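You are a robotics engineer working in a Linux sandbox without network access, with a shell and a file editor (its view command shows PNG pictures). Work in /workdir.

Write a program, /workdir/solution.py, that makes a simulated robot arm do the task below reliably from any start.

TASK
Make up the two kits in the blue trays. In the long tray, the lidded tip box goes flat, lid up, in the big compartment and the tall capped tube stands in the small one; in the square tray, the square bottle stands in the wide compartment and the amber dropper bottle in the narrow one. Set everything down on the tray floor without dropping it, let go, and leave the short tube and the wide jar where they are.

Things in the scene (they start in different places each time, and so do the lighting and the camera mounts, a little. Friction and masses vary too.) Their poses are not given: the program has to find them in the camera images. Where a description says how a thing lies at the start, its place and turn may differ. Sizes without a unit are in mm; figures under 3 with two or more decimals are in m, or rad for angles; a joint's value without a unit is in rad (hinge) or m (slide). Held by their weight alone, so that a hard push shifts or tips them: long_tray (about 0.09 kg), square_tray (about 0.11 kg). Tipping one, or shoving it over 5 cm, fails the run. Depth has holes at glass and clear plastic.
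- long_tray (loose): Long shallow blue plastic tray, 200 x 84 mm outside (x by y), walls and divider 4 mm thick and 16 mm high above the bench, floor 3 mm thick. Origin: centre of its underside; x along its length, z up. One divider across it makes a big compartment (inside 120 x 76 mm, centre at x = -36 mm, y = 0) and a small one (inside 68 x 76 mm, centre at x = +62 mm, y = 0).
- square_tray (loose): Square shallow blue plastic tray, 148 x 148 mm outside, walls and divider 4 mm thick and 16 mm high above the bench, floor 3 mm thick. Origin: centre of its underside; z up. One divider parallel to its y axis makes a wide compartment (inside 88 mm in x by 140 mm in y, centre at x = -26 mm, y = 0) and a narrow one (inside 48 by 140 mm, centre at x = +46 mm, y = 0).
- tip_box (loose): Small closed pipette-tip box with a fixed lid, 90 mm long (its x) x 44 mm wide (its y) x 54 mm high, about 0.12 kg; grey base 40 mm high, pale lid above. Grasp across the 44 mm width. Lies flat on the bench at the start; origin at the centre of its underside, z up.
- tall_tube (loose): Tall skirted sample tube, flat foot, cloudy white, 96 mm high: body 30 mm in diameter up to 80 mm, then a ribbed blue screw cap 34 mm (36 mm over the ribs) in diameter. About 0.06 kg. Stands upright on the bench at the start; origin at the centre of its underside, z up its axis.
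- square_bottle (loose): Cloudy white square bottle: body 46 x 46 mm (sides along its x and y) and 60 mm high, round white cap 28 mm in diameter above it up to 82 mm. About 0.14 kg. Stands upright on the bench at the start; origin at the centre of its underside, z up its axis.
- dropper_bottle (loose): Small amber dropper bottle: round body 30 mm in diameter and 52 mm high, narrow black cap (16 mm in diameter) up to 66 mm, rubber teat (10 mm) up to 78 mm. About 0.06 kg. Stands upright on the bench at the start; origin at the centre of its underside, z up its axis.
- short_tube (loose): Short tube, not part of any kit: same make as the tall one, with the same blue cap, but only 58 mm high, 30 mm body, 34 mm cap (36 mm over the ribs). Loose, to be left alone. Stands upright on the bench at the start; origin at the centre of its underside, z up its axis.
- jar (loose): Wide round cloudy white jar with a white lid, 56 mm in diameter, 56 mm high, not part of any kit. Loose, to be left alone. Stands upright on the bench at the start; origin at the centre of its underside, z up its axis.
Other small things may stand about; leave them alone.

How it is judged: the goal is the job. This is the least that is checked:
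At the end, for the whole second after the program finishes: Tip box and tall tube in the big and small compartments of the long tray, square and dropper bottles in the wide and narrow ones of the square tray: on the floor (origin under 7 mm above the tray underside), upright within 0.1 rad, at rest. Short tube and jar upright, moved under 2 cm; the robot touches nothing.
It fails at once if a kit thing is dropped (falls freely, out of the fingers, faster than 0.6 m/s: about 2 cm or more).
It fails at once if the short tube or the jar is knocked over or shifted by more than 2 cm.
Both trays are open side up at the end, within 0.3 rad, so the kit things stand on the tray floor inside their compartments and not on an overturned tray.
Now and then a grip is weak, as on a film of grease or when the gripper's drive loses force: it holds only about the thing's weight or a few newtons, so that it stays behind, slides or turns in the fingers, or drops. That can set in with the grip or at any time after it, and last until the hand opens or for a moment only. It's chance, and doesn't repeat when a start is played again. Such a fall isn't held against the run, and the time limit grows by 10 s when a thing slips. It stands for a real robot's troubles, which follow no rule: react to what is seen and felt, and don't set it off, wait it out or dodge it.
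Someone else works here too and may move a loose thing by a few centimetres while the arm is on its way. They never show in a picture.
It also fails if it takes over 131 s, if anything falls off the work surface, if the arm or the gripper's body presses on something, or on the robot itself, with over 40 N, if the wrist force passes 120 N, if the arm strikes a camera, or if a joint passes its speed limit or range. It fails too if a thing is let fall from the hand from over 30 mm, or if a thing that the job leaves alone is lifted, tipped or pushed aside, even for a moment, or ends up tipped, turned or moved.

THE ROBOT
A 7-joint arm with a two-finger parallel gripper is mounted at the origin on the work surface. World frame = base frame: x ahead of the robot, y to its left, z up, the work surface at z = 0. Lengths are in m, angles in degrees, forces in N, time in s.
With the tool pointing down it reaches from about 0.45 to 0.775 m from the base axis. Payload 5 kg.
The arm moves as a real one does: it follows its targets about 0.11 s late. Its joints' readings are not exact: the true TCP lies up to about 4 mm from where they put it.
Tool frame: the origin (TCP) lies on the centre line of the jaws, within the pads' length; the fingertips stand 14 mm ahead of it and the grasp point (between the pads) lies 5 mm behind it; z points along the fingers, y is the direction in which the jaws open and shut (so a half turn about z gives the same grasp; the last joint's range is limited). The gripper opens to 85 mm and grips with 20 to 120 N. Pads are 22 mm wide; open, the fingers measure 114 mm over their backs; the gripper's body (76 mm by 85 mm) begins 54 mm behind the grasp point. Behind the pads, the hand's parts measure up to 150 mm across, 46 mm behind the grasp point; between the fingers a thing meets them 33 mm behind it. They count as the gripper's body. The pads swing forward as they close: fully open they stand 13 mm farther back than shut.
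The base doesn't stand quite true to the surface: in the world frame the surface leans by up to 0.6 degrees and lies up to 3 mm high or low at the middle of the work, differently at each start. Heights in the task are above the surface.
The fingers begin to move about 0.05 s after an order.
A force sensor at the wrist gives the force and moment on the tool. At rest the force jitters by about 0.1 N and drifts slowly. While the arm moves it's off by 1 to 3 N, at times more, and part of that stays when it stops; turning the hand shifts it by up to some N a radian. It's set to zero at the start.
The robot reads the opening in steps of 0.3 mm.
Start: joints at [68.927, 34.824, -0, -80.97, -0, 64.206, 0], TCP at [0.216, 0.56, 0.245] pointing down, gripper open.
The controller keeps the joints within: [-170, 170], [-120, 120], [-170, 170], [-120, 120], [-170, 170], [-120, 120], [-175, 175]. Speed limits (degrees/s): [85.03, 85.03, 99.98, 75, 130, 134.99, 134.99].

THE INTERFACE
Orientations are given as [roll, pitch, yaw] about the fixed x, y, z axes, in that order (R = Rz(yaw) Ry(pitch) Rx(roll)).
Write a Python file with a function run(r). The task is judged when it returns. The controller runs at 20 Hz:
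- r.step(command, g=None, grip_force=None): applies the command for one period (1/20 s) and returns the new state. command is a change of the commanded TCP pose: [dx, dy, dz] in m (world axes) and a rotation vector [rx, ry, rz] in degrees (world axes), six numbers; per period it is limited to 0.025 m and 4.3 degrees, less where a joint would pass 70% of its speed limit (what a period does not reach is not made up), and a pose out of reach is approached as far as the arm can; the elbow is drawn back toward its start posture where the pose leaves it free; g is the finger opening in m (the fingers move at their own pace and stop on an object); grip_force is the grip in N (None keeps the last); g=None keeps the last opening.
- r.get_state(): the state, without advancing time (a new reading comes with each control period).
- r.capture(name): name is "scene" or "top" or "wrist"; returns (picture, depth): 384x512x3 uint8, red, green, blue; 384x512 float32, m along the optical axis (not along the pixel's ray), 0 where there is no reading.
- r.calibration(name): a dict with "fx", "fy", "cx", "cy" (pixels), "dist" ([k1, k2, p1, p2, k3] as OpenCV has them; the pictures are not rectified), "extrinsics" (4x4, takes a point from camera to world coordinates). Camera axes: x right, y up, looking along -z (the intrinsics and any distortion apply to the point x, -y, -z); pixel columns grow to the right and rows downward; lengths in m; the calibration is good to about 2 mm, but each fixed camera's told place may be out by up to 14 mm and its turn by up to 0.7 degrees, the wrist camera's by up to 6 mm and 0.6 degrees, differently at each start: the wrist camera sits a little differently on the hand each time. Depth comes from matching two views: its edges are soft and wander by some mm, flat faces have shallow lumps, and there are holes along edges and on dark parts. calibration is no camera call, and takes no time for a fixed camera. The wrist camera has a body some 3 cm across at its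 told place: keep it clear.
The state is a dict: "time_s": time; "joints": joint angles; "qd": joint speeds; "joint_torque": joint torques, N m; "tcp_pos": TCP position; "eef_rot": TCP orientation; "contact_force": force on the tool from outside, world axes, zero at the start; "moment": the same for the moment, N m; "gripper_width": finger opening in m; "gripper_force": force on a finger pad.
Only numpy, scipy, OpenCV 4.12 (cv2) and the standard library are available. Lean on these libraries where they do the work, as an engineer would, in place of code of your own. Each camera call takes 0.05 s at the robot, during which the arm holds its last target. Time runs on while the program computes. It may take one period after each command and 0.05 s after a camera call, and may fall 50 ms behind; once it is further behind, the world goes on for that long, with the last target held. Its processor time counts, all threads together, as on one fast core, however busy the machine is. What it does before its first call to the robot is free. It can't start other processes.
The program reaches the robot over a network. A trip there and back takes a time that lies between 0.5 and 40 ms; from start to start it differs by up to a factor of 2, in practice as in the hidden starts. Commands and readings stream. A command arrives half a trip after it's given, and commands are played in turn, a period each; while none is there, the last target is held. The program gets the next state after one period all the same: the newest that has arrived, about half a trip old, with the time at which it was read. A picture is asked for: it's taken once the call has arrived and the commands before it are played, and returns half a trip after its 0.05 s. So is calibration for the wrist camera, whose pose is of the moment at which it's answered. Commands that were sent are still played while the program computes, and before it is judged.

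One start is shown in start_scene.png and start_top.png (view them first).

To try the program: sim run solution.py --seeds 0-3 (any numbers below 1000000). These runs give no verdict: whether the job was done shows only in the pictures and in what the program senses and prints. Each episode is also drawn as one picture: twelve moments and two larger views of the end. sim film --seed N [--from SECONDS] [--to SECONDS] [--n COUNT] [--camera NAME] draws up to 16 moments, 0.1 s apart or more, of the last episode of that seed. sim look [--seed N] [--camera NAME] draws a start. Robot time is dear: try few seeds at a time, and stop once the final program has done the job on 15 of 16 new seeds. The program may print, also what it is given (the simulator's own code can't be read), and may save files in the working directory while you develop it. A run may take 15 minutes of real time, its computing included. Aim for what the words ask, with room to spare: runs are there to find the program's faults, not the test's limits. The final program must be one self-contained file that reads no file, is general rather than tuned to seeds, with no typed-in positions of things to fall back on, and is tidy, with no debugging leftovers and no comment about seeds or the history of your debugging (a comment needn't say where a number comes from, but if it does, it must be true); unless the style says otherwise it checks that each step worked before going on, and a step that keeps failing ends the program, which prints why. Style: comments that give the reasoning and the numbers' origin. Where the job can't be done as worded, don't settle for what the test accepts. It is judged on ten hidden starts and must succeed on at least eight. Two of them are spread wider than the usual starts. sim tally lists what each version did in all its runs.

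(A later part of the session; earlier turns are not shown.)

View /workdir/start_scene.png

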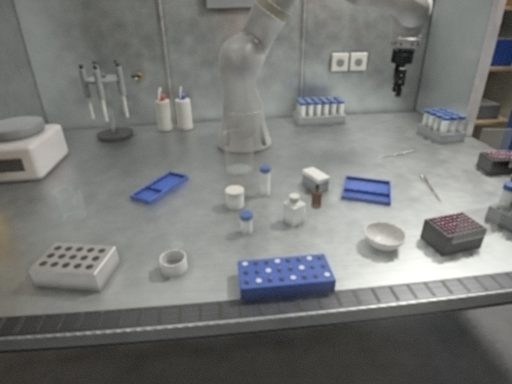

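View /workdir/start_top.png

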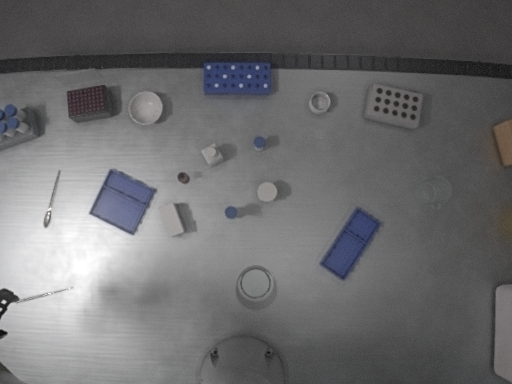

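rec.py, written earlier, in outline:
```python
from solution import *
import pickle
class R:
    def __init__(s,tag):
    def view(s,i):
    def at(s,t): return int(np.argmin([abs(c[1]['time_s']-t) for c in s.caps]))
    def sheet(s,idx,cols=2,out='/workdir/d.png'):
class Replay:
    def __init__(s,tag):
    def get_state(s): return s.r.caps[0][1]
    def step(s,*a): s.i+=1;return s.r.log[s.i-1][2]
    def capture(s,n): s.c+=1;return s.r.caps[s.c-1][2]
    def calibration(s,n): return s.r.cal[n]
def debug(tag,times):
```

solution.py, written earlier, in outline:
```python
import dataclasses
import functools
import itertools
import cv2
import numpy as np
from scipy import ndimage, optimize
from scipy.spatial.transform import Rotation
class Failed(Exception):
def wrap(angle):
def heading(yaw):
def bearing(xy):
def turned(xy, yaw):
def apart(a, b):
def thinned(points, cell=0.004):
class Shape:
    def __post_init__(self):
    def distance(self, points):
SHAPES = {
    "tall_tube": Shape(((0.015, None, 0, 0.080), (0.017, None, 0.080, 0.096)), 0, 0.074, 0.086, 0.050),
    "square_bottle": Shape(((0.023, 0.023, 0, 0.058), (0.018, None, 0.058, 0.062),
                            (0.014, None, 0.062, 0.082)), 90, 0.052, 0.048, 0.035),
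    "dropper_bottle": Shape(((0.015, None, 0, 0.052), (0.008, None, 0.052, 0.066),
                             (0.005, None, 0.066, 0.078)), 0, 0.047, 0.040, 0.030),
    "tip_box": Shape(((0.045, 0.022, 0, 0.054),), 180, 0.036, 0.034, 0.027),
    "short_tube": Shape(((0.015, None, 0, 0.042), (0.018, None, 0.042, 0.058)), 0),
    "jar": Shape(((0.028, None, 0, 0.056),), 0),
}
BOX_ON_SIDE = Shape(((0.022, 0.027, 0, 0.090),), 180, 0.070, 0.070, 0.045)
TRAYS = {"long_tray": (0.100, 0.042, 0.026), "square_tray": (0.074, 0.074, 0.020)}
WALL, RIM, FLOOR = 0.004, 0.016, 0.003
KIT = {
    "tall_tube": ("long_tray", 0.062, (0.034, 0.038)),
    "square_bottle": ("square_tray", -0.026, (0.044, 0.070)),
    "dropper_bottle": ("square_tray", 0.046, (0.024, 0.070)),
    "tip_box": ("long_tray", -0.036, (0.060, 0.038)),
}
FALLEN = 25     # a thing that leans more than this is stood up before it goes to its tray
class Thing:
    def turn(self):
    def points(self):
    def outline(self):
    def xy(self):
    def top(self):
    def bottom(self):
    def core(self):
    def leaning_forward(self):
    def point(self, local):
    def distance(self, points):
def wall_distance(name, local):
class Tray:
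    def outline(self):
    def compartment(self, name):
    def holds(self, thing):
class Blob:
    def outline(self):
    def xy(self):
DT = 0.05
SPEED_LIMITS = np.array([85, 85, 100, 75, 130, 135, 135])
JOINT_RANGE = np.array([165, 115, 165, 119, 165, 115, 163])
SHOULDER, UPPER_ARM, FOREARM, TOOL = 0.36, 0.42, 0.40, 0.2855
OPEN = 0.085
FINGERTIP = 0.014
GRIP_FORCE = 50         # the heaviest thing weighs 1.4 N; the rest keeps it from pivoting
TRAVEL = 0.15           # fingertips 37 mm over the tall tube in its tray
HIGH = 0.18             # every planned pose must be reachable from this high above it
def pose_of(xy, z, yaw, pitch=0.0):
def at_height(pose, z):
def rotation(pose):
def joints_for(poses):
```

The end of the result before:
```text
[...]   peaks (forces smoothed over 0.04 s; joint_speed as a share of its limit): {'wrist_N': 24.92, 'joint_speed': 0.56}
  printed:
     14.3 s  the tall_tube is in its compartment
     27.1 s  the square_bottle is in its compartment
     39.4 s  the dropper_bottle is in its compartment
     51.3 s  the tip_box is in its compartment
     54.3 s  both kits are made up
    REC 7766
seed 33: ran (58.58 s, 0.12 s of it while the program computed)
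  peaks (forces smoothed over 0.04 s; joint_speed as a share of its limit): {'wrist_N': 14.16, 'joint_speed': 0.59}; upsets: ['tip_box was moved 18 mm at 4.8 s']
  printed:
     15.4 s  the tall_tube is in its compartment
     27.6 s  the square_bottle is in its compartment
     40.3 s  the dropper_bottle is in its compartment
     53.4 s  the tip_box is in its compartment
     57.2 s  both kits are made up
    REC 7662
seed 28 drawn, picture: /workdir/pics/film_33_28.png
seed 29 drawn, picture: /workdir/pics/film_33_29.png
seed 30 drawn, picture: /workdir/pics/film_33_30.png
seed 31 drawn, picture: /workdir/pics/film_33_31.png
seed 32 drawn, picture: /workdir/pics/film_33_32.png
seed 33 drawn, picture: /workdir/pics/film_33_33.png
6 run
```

```bash
cd /workdir; wc -l solution.py; grep -c '^$' solution.py; grep -o '^ *def [a-z_]*' solution.py | sort | uniq -d; awk 'length>120{print FILENAME": "FNR}' solution.py; sed -n '/^# -* the job/,$p' solution.py; sim tally
```

```bash
cd /workdir; cat > t5.py <<'E'
import solution as S
from rec import *
import io,contextlib
P=[];G=[];L=[];T=[]
sp=S.View.sees_past
import sys
def f(s,p):
    v=sp(s,p)
    if sys._getframe(1).f_code.co_name=='pick':P.append(round(v,3))
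    return v
S.View.sees_past=f
pk=S.Job.pick
def g(s,t,p):G.append((t.name[:3],round(p.gap*1e3,1),round(p.opening*1e3)));return pk(s,t,p)
S.Job.pick=g
lo=S.Job.lower
def h(s,fl):v=lo(s,fl);L.append(round(v*1e3,1));return v
S.Job.lower=h
rf=S.Job.refit
def k(s,n,*a):
    o=s.trays[n];v=rf(s,n,*a);T.append(None if v is None else round(1e3*apart(o.xy,v.xy),1));return v
S.Job.refit=k
for t in '9716 1704 0392 4233 7766 7662'.split():
    with contextlib.redirect_stdout(io.StringIO()): j=debug(t,[])
    print(t,[ (np.round(turned(j.things[n].xy-j.trays[KIT[n][0]].compartment(n),-j.trays[KIT[n][0]].yaw)*1e3)).tolist() for n in KIT])
for x in(P,G,L,T):print(str(x).replace('np.float64',''))
E
python3 t5.py
```

```text
1424 solution.py
215
    def __init__
    def bench
    def distance
    def measured
    def misses
    def outline
    def points
    def xy
# --------------------------------------------------------------------- the job

class Job:
    def __init__(self, robot):
        self.robot = robot
        self.arm = Arm(robot)
        self.things, self.trays = {}, {}
        self.clutter, self.blobs = [], []       # nameless things: from the top camera, from the last look
        self.glass = np.empty((0, 3))
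        self.view = self.hold = None
        self.lens = robot.calibration("wrist")
        told = np.linalg.inv(tool_frame(self.arm.state)) @ self.lens["extrinsics"]
        self.mount = mount_from_pads([robot.capture("wrist")[1] for _ in range(3)], self.lens, told)

    def say(self, text):
        print("%5.1f s  %s" % (self.arm.state["time_s"], text))

    # What is where

    def survey(self):
        """Find everything roughly from above, then the trays exactly, dividers included."""
        lens = self.robot.calibration("top")
        top = View(*self.robot.capture("top"), lens, lens["extrinsics"])
        self.trays = find_trays(top)
        things, blobs = find_things(top)
        # Of two that go by one name, the one nearer the middle of the reach is believed.
        for thing in sorted(things, key=lambda t: abs(np.hypot(*t.xy) - 0.6)):
            if self.things.setdefault(thing.name, thing) is not thing:
                blobs.append(Blob(thing.points))
        glass = find_glass(top, things + blobs)
        rough = self.things | self.trays
        self.seek_trays()
        for tray in sorted(self.trays.values(), key=lambda t: apart(t.xy, self.arm.pose)):
            # The outline leaves open which way round a tray lies; the divider tells.
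            ways = np.arange(0, 360, 180 if tray.name == "long_tray" else 90)
            self.inspect(tray.name, np.add.outer(ways, np.arange(-16, 17, 4)).ravel())
        # The top camera's error is much the same all over: what was seen twice corrects the rest.
        better = self.things | self.trays
        shifts = [better[name].xy - old.xy for name, old in rough.items() if better[name] is not old]
        shift = np.r_[np.median(shifts or [[0, 0]], 0), 0]
        for name, thing in self.things.items():
            if rough.get(name) is thing:
                self.things[name] = dataclasses.replace(thing, foot=thing.foot + shift)
        self.clutter = [Blob(blob.outline + shift) for blob in blobs]
        self.glass = np.vstack([self.glass] + [blob.outline + shift for blob in glass])

    def seek_trays(self):
        """Glare that hides a tray from the top camera falls elsewhere for the wrist camera."""
        for angle, radius in itertools.product((45, 25, -25, -45), (0.50, 0.62)):
            if len(self.trays) == len(TRAYS):
                return
            self.arm.move(self.viewpoint(radius * heading(angle), angle, 0.36))
            self.look()
            self.trays = find_trays(self.view) | self.trays
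        if len(self.trays) < len(TRAYS):
            raise Failed("the cameras do not show both trays")

    def inspect(self, name, turns=np.arange(-24, 25, 4)):
        """Look at a whole tray with the empty hand."""
        xy = self.trays[name].xy
        for z, turn in ((0.24, 0), (0.28, 50), (0.20, -50)):
            self.travel(self.viewpoint(xy, bearing(xy) + turn, z), opening=OPEN)
            self.look()
            if self.refit(name, turns):
                return self.trays[name]
        raise Failed("the wrist camera does not find the %s" % name)

    def refit(self, name, turns=np.arange(-24, 25, 4)):
        tray = fit_tray(self.view, self.trays[name], turns)
        if tray:
            self.trays[name] = tray
        return tray

    def snap(self):
        tool = tool_frame(self.arm.state)
        self.view = View(*self.robot.capture("wrist"), self.lens, tool @ self.mount, tool)
        if self.hold:
            self.hold = self.hold.measured(self.view)

    def look(self):
        """Bring what is known up to date with a wrist picture; returns the things seen standing."""
        self.snap()
        things, self.blobs = find_things(self.view, self.held() if self.hold else None)
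        for thing in self.things.values():
            thing.gone = thing.gone or self.view.sees_past(thing.core) > 0.5
        fresh = {}
        for thing in things:
            if self.plausible(thing):
                fresh[thing.name] = thing
            else:
                self.blobs.append(Blob(thing.points))
        self.things.update(fresh)
        for thing in self.things.values():
            # Two things cannot be in one place: the newer sighting stands.
            if thing.name not in fresh and any(apart(thing.xy, new.xy) < 0.02 for new in fresh.values()):
                thing.gone = True
        self.clutter = [blob for blob in self.clutter if self.view.sees_past(blob.outline) < 0.8
                        and all(apart(blob.xy, thing.xy) > 0.035 for thing in things)]
        return fresh

    def plausible(self, thing):
        """False for a second sighting of what is in the hand, or of what still stands elsewhere
        if another thing is known to be at this place."""
        if self.hold and thing.name == self.hold.name:
            return False
        present = {t.name: apart(t.xy, thing.xy) for t in self.things.values() if not t.gone}
        return present.get(thing.name, 0) < 0.06 or min(present.values()) > 0.03

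    def find_fallen(self, name):
        if name == "dropper_bottle":
            return find_lying_dropper(self.view)
        others = [t for t in self.things.values() if t.name != name and not t.gone]
        for blob in sorted(self.blobs, key=lambda b: apart(b.xy, self.arm.pose)):
            if all(np.median(other.distance(blob.outline)) > 0.006 for other in others):
                thing = fit_fallen(name, blob, self.view)
                if thing:
                    return thing
        return None

    def spot(self, name, pose):
        self.travel(pose, opening=OPEN)
        thing = self.look().get(name) or self.find_fallen(name)
        if thing:
            self.things[name] = thing
        return thing

    def search(self, name):
        """Look from high up: where it was last, at nameless things, then all over the reach."""
        last = self.things[name].xy if name in self.things else None
        places = [] if last is None else [(last, self.arm.pose[3]), (last, self.arm.pose[3] + 70)]
        hints = [blob.xy for blob in self.clutter if 0.38 < np.hypot(*blob.xy) < 0.79 and last is None]
        sweep = [radius * heading(angle) for radius in (0.48, 0.66) for angle in range(-50, 51, 25)]
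        for group in (hints, sweep):
            places += [(xy, bearing(xy)) for xy in sorted(group, key=lambda xy: apart(xy, self.arm.pose))]
        for xy, yaw in places:
            if self.spot(name, self.viewpoint(xy, yaw, 0.30)):
                return
        raise Failed("it is nowhere to be seen")

    def locate(self, name):
        """Measure a thing from close by, with the hand already turned as it will grasp."""
        for attempt in range(2):
            if attempt or name not in self.things or self.things[name].gone:
                self.search(name)
            thing = self.things[name]
            plan = None if self.done(name) else self.plan_grasp(thing)
            yaw = plan.pose[3] if plan else self.arm.pose[3]
            if self.spot(name, self.viewpoint(thing.xy, yaw, TRAVEL if thing.lean < FALLEN else 0.18)):
                break
        else:
            # Glare can spoil the close view of a thing that was just seen well from higher up.
            if self.things[name].gone:
                raise Failed("it does not stay where it was seen")
        for tray in list(self.trays.values()):
            if apart(tray.xy, self.things[name].xy) < 0.12:
                self.refit(tray.name)
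        return self.things[name]

    def done(self, name):
        return name in self.things and self.trays[KIT[name][0]].holds(self.things[name])

    def obstacles(self, target=None):
        """The tops of everything but the target and what is in the hand."""
        things = [t for t in self.things.values() if not t.gone and not (target and t.name == target.name)]
        blobs = [blob for blob in self.blobs + self.clutter
                 if target is None or np.median(target.distance(blob.outline)) > 0.008]
        return np.vstack([item.outline for item in things + blobs + list(self.trays.values())])

    def plan(self, tiers, target=None):
        return best_plan(tiers, self.obstacles(target), self.glass, self.arm.pose)

    def plan_standing_up(self, thing):
        plan = self.plan(fallen_grasps(thing, turning=True), thing)
        return plan if plan and plan.gap >= SAFE_GAP / 2 else None

    def plan_grasp(self, thing):
        if thing.lean > FALLEN:
            return self.plan_standing_up(thing) or self.plan(fallen_grasps(thing, turning=False), thing)
        # The hand leans only if, pointing down, it cannot get to the thing or to its compartment.
        upright = Thing(thing.name, thing.shape, np.array([0, 0, -thing.shape.grip]))
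        for pitches in ((0,), (-20, 20)):
            usable = [pitch for pitch in pitches
                      if self.plan_place(Hold.of(upright, np.r_[0, 0, 0, 0, pitch], thing.shape.width), target=thing)]
            plan = self.plan(standing_grasps(thing, self.arm.pose, usable), thing)
            if plan:
                return plan
        return None

    # Getting about

    def bench(self, pose):
        return float(self.view.bench(pose[:2])) if self.view else 0.0

    def in_base(self, pose, above=0.0):
        return at_height(pose, pose[2] + self.bench(pose) + above)

    def over_bench(self):
        pose = self.arm.measured()
        return at_height(pose, pose[2] - self.bench(pose))

    def held(self):
        return self.hold.at(self.over_bench())

    def viewpoint(self, xy, yaw, z):
        """A pose with xy 45 mm toward the camera from the TCP, clear of the fingers in the picture."""
        for inward, turn, back in itertools.product((0, 0.04, 0.08, 0.16), (0, 40, -40, 180), (0.045, 0.02)):
            place = xy - back * heading(yaw + turn) + np.sign(0.6 - np.hypot(*xy)) * inward * heading(bearing(xy))
            pose = pose_of(place, z, yaw + turn)
            if reachable(pose, at_height(pose, z + 0.04)):
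                return pose
        raise Failed("there is no view of %s within reach" % xy.round(3))

    def travel(self, goal, speed=0.45, opening=None, stop=None, exact=True):
        """Go over to the goal, no lower than its z and high enough for all near the way.

        A held thing clears what is under it by 35 mm, about as far as it can slide and still
        be held. The way is taken 110 mm wide on each side: 75 mm of hand, and 35 mm for a
        thing that has been moved since it was seen.
        """
        path = path_between(self.arm.pose, goal, np.linspace(0, 1, 13))
        below = FINGERTIP
        if self.hold:
            below = max(below, *(pose[2] - self.hold.at(pose).bottom for pose in path[::3]))
        tops = np.vstack([self.obstacles(), self.glass] + [t.outline for t in self.things.values()])
        width = 0.11 if np.abs(path[:, 4]).max() < 10 else 0.16
        top = tops[apart(tops[:, None], path).min(1) < width, 2].max(initial=RIM)
        z = max(goal[2], top + 0.035 + below) + self.bench(goal)
        start, goal = self.arm.pose, at_height(goal, z)
        legs = []
        if start[2] < z - 0.012:
            start = at_height(start, z)
            legs.append((start, 0.25))
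        if not reachable(path_between(start, goal)[4:]):
            # A leaning hand has less reach, the more so high up: cross with it upright.
            legs += [(np.r_[pose[:4], 0.0], speed) for pose in (start, goal) if abs(pose[4]) > 1]
            if not reachable(goal):
                goal = at_height(goal, min(z, HIGH))
        return (all(self.arm.move(pose, pace, opening, stop, exact=False) for pose, pace in legs)
                and self.arm.move(goal, speed, opening, stop, exact))

    # Taking and putting

    def slid_out(self):
        return self.arm.width < self.hold.width - 0.004

    def grip_fails(self):
        return self.slid_out() or self.arm.state["gripper_force"] < 0.4 * GRIP_FORCE

    def pick(self, thing, plan):
        """Grasp a thing and lift it just enough to see that it comes along."""
        arm, pose = self.arm, plan.pose
        self.travel(at_height(pose, self.over_bench()[2] - 0.03), opening=plan.opening, exact=False)
        # It may have been moved since it was measured: check with the fingertips over it and again round it.
        arm.move(self.in_base(at_height(pose, thing.top + FINGERTIP + 0.012)), 0.15)
        again = self.look().get(thing.name, thing)
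        if apart(again.xy, thing.xy) > 0.007 or self.view.sees_past(thing.core) > 0.1:
            raise Failed("it has moved")
        obstacles = self.obstacles(thing)
        if clearance(pose, plan.opening, obstacles[obstacles[:, 2] > FLOOR]) < LEAST_GAP / 3:
            raise Failed("something is in the way of the fingers")
        if not arm.descend(self.in_base(pose)[2], 0.07, 8):
            raise Failed("the hand met something on its way down")
        if not arm.settle():
            raise Failed("the hand did not get down to it")
        self.snap()
        if self.view.sees_past(thing.core) > 0.1:
            raise Failed("it is not between the fingers")

        arm.fingers(0.0)
        if abs(arm.width - thing.shape.width) > 0.007:
            width = arm.width
            arm.fingers(plan.opening)
            raise Failed("the fingers closed to %.0f mm" % (1000 * width))
        self.hold = Hold.of(thing, pose, arm.width)
        self.snap()
        self.things[thing.name] = dataclasses.replace(thing, gone=True)

        before = self.hold
        arm.move(at_height(arm.pose, arm.pose[2] + 0.012), 0.08)
        self.snap()
        slid, swung = np.linalg.norm(self.hold.pinch - before.pinch), abs(self.hold.lean - before.lean)
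        if self.grip_fails() or slid > 0.005 or swung > 12:
            raise Failed("the grip is weak (%.0f N, slid %.0f mm, turned %.0f degrees)"
                         % (arm.state["gripper_force"], 1000 * slid, swung))

    def lower(self, floor):
        """Lower the held thing until it rests; returns how far above the floor it came to a stop.

        Contact is stiff, about 60 N a mm as measured, so the last 3 mm go at 5 mm/s. A weak
        grip lets the thing slide instead of pushing back: then the camera tells.
        """
        arm = self.arm
        for _ in range(3):
            z = arm.pose[2] - (self.held().bottom - floor)
            free = arm.descend(min(z + 0.003, arm.pose[2]), 0.04, 4) and arm.descend(z - 0.004, 0.005, 2.5)
            self.snap()
            gap = self.held().bottom - floor
            if not free or gap < 0.001 or self.slid_out():
                break
        return gap

    def release(self):
        self.things[self.hold.name] = self.held().leaning_forward()
        self.arm.fingers(self.arm.width + 0.016)
        self.hold = None
        self.rise()

    def rise(self):
        self.arm.move(at_height(self.arm.pose, max(self.arm.pose[2], TRAVEL + self.bench(self.arm.pose))),
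                      0.25, exact=False)

    def plan_place(self, hold, yaw=None, target=None):
        """Plan to set a held thing in its compartment, near a given yaw or at the best one."""
        tray = self.trays[KIT[hold.name][0]]
        if abs(hold.lean) < 2.5:
            # Within the measurement's error, and far less than a thing rights by itself.
            hold = dataclasses.replace(hold, lean=0.0)
        centre = tray.compartment(hold.name)
        yaws = tray.yaw + np.arange(0, 360, hold.shape.symmetry or 30)
        if yaw is not None:
            yaws = yaws[np.abs(wrap(yaws - yaw)) <= (hold.shape.symmetry or 30) / 2]
        # Off the compartment's middle only if need be, and never within 8 mm of a wall.
        play = np.subtract(KIT[hold.name][2], (hold.shape.half_length, hold.shape.width / 2)) - 0.008
        offsets = [np.zeros((1, 2)), turned(play * list(itertools.product((-1, 0, 1), repeat=2)), tray.yaw)]
        obstacles = self.obstacles(target)
        tall = obstacles[obstacles[:, 2] > RIM]

        def plans(offsets):
            for offset, angle in itertools.product(offsets, yaws):
                pose = hold.resting(centre + offset, FLOOR, angle)
                if room_round(hold.at(pose), tall) > 0.002:
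                    yield Plan(pose, hold.width + 0.016)

        return self.plan(map(plans, offsets), target) if abs(hold.lean) < 45 else None

    def place_pose(self, yaw=None):
        plan = self.plan_place(self.hold, yaw)
        if plan is None:
            raise Failed("there is no clear way into its compartment")
        return plan.pose

    def place(self):
        """Carry the held thing to its compartment and set it down there."""
        arm, tray = self.arm, KIT[self.hold.name][0]
        pose = self.place_pose()
        if not self.travel(self.viewpoint(pose[:2], pose[3], pose[2] + 0.075), 0.35, stop=self.grip_fails):
            raise Failed("the grip failed on the way")
        self.look()
        if not self.refit(tray):
            raise Failed("the %s is not where it was" % tray)
        pose = self.place_pose()
        # Stop 17 mm over the rim and look again, until neither the tray nor the hold has changed.
        for _ in range(4):
            if apart(arm.pose, pose) > 0.008 or abs(arm.pose[4] - pose[4]) > 6:
                self.travel(at_height(pose, pose[2] + 0.05), 0.2, stop=self.slid_out, exact=False)
            if self.slid_out() or not arm.move(self.in_base(pose, 0.030), 0.2, stop=self.slid_out):
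                raise Failed("it slid out of the fingers over the tray")
            self.look()
            self.refit(tray)
            before, pose = pose, self.place_pose(pose[3])
            if apart(before, pose) < 0.003 and np.abs(before - pose)[3:].max() < 3:
                break
        else:
            raise Failed("it does not keep still over its compartment")
        if self.lower(FLOOR) > 0.006 and not self.slid_out():
            raise Failed("it came down on something above the tray's floor")
        self.release()

    def plan_aside(self, lean):
        """Plan to put the held thing, at a lean, on the nearest bench with room to grasp it again."""
        hold, obstacles = self.hold, np.vstack([self.obstacles(), self.glass])
        above, here = at_height(self.arm.pose, HIGH), self.held().xy
        spots = here + np.mgrid[-10:11, -10:11].reshape(2, -1).T * 0.025
        spots = spots[(np.abs(np.hypot(*spots.T) - 0.59) < 0.14) & (spots[:, 0] > 0.25)]
        room = np.array([apart(obstacles, xy).min() for xy in spots]) - hold.shape.half_length
        wanted = 0.04 if lean == 0 else 0.07
        costs = apart(spots, here) + 5 * np.maximum(wanted - room, 0)
        for xy in spots[np.argsort(costs)[:40]]:
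            # A hand can lean far only across the arm; along it, the reach ends.
            across = bearing(xy) + np.array([90, -90, 65, -65, 115, -115])
            yaws = across if lean or abs(hold.lean) > FALLEN else np.r_[above[3], across]
            for yaw in sorted(yaws, key=lambda angle: abs(pose_of(xy, 0, angle)[3] - above[3])):
                pose = hold.resting(xy, 0.0, yaw, lean)
                thing = hold.at(pose)
                if (reachable(pose, at_height(pose, above[2]))
                        and room_round(thing, obstacles) > 0.01
                        and clearance(pose, hold.width + 0.016, obstacles[obstacles[:, 2] > FLOOR]) > SAFE_GAP
                        and (lean == 0 or self.plan_standing_up(thing.leaning_forward()))):
                    return pose
        return None

    def put_aside(self):
        """Put the held thing on free bench: upright if the hand can lean that far, else lying
        where and how it can be stood up next."""
        for _ in range(3):
            lean = self.hold.lean
            pose = self.plan_aside(0) if abs(lean) < 55 else None
            if pose is None and abs(lean) > 35:
                pose = self.plan_aside(90 * np.sign(lean))
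            if pose is None:
                raise Failed("there is no free place to put it")
            if not (self.travel(at_height(pose, pose[2] + 0.05), 0.25, stop=self.slid_out, exact=False)
                    and self.arm.move(self.in_base(pose, 0.025), 0.2, stop=self.slid_out)):
                raise Failed("it slid out of the fingers")
            self.look()
            # Things may have been moved, and it may have turned in the fingers, on the way here.
            if room_round(self.held(), self.obstacles()) > 0.003 and abs(self.hold.lean - lean) < 5:
                break
        self.lower(0.0)
        self.release()

    def empty_hand(self):
        """After a failed step: set down whatever is still held, and get the hand up."""
        for _ in range(3):
            if not self.hold:
                break
            # Long enough for the fingers to shut, if there is nothing between them any more.
            self.arm.wait(0.35)
            self.arm.settle()
            if self.arm.width < 0.004:
                self.say("the %s has slipped out of the fingers" % self.hold.name)
                self.things[self.hold.name] = dataclasses.replace(self.held(), gone=True)
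                self.hold = None
                break
            self.hold.width = self.arm.width
            self.look()
            start = self.things[self.hold.name]
            try:
                if apart(self.held().xy, start.xy) < 0.01 and self.held().bottom < start.bottom + 0.03:
                    self.lower(start.bottom)
                    self.release()
                else:
                    self.put_aside()
            except Failed as why:
                self.say("%s: %s" % (self.hold.name if self.hold else "the hand", why))
        if self.hold:
            raise Failed("the %s cannot be set down anywhere" % self.hold.name)
        self.rise()

    # The whole of it

    def advance(self, name):
        """Do the next step for one kit thing; returns True once it is seen in its compartment."""
        thing = self.locate(name)
        if self.done(name):
            return True
        if thing.lean > FALLEN:
            self.say("the %s has fallen over" % name)
        plan = self.plan_grasp(thing)
        if plan is None:
            raise Failed("no grasp is clear and within reach both here and at its compartment")
        self.pick(thing, plan)
        if thing.lean > FALLEN:
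            self.put_aside()
        else:
            self.place()
        return False

    def next_thing(self, waiting, failures):
        """A thing that has fallen or is lost comes first, as it may lie in the others' way;
        then the first with room for the fingers, as taking it may free the rest."""
        def urgency(name):
            thing = self.things.get(name)
            if thing is None or thing.gone or thing.lean > FALLEN or self.done(name):
                return 0 if failures[name] < 3 else 3
            plan = self.plan_grasp(thing)
            return 1 if plan and plan.gap >= SAFE_GAP and failures[name] < 3 else 2 if plan else 3

        ranks = {}
        for name in waiting:
            ranks[name] = urgency(name)
            if ranks[name] <= 1:
                break
        return min(ranks, key=ranks.get)

    def run(self):
        self.survey()
        steps, failures = dict.fromkeys(KIT, 0), dict.fromkeys(KIT, 0)
        waiting = list(KIT)
        while waiting:
            name = self.next_thing(waiting, failures)
            waiting.sort(key=lambda other: other != name)
            steps[name] += 1
            try:
                if self.advance(name):
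                    self.say("the %s is in its compartment" % name)
                    waiting.remove(name)
            except Failed as why:
                self.say("%s: %s" % (name, why))
                failures[name] += 1
                self.empty_hand()
                if failures[name] == 5:
                    raise Failed("five steps with the %s failed, the last because %s" % (name, why))
            if steps[name] == 12 and name in waiting:
                raise Failed("the %s does not stay where it is put" % name)
            if not waiting:
                # A later step, or someone else, may have disturbed what was done earlier.
                for tray in sorted(self.trays.values(), key=lambda t: apart(t.xy, self.arm.pose)):
                    self.inspect(tray.name)
                waiting = [other for other in KIT if not self.done(other)]


def run(r):
    try:
        job = Job(r)
        job.run()
    except Failed as why:
        print("Stopped with the kits unfinished: %s." % why)
    else:
        job.say("both kits are made up")
version 1, grab.py: 2 runs, on seeds 0-1; peak wrist force 0 N, highest fall 0 mm, largest shift of a thing to be left alone 0 mm
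version 2, grab2.py: 2 runs, on seeds 0,5; peak wrist force 2 N, highest fall 0 mm, largest shift of a thing to be left alone 0 mm
version 3, dev.py: 10 runs, on seeds 0,9-16; peak wrist force 57 N, highest fall 0 mm, largest shift of a thing to be left alone 0 mm
version 4, dev.py: 10 runs, on seeds 10-11,13,15,28-33; peak wrist force 25 N, highest fall 0 mm, largest shift of a thing to be left alone 0 mm
version 5, devdrop.py: 5 runs, on seeds 20-24; peak wrist force 21 N, highest fall 93 mm, largest shift of a thing to be left alone 36 mm
version 6, devdrop.py: 2 runs, on seeds 25-26; peak wrist force 17 N, highest fall 109 mm, largest shift of a thing to be left alone 0 mm
version 7, devlay.py: 1 runs, on seeds 12; peak wrist force 23 N, highest fall 0 mm, largest shift of a thing to be left alone 0 mm
version 8, devlean.py: 1 runs, on seeds 27; peak wrist force 12 N, highest fall 0 mm, largest shift of a thing to be left alone 0 mm
The program as it stands hasn't run.
```

```text
9716 [[0.0, -0.0], [-1.0, 1.0], [0.0, 1.0], [2.0, -1.0]]
1704 [[1.0, 1.0], [-1.0, 1.0], [-2.0, 1.0], [1.0, 2.0]]
0392 [[1.0, -0.0], [-1.0, -0.0], [-1.0, 1.0], [1.0, 2.0]]
4233 [[-1.0, -2.0], [1.0, -1.0], [-2.0, -2.0], [0.0, -0.0]]
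7766 [[0.0, 0.0], [1.0, 0.0], [-1.0, 1.0], [1.0, 1.0]]
7662 [[-1.0, 0.0], [-0.0, -0.0], [0.0, -0.0], [1.0, 0.0]]
[(0.0), (0.0), (0.0), (0.0), (0.0), (0.0), (0.0), (0.0), (0.0), (0.0), (0.0), (0.0), (0.0), (0.0), (0.0), (0.0), (0.0), (0.0), (0.0), (0.0), (0.0), (0.0), (0.0), (0.0), (0.0), (0.0), (0.0), (0.0), (0.0), (0.0), (0.0), (0.0), (0.0), (0.0), (0.0), (0.0), (0.0), (0.0), (0.0), (0.0), (0.0), (0.0), (0.0), (0.0), (0.0), (0.0), (0.0), (0.0), (0.0), (0.0), (0.0), (0.0), (0.0), (0.0)]
[('tal', (62.4), 64), ('squ', (36.0), 76), ('dro', (53.4), 60), ('tip', (8.1), 60), ('tal', (24.4), 64), ('tal', (24.7), 64), ('squ', (33.8), 76), ('dro', (32.1), 60), ('dro', (32.1), 60), ('tip', (42.9), 74), ('tal', (44.6), 64), ('squ', (56.7), 76), ('dro', (62.0), 60), ('dro', (62.5), 60), ('tip', (1000.0), 74), ('tal', (25.8), 64), ('squ', (24.6), 76), ('dro', (58.3), 60), ('tip', (58.3), 74), ('tal', (26.3), 64), ('squ', (39.7), 76), ('dro', (42.5), 60), ('tip', (55.2), 74), ('tal', (42.7), 64), ('squ', (48.5), 76), ('dro', (24.3), 60), ('tip', (23.4), 74)]
[(0.1), (-0.3), (-0.3), (-0.4), (-0.6), (-0.4), (-1.1), (-0.8), (-0.7), (0.1), (-0.1), (-1.0), (-0.8), (-0.2), (-0.3), (-0.4), (-0.4), (-0.5), (-0.3), (-0.0), (-0.2), (-0.4), (-0.6), (-0.1), (-1.3), (-0.5), (-0.2)]
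[(22.6), (15.3), (2.6), (1.2), (0.8), (1.2), (0.7), (0.6), (2.2), (0.2), (0.2), (0.4), (1.3), (1.3), (1.8), (2.1), (3.7), (3.4), (2.0), (2.4), (1.5), (1.0), (1.4), (1.1), (1.1), (1.3), (1.3), (1.0), (1.4), (0.3), (0.4), (0.8), (0.8), (15.6), (9.0), (3.1), (1.1), (0.4), (0.9), (0.8), (0.5), (1.0), (0.8), (0.6), (1.2), (0.8), (1.0), (1.7), (1.1), (15.4), (19.7), (1.8), (1.1), (0.5), (0.5), (1.0), (0.9), (1.4), (0.9), (0.5), (2.1), (1.4), (1.1), (1.2), (1.4), (22.9), (22.0), (0.8), (0.2), (0.3), (1.6), (0.9), (0.3), (0.9), (0.6), (0.4), (1.0), (0.3), (0.1), (0.6), (1.0), (2.3), (3.4), (0.5), (0.0), (0.6), (0.7), (0.3), (0.5), (0.4), (0.2), (0.2), (1.3), (0.5), (0.1), (0.5), (0.4)]
```

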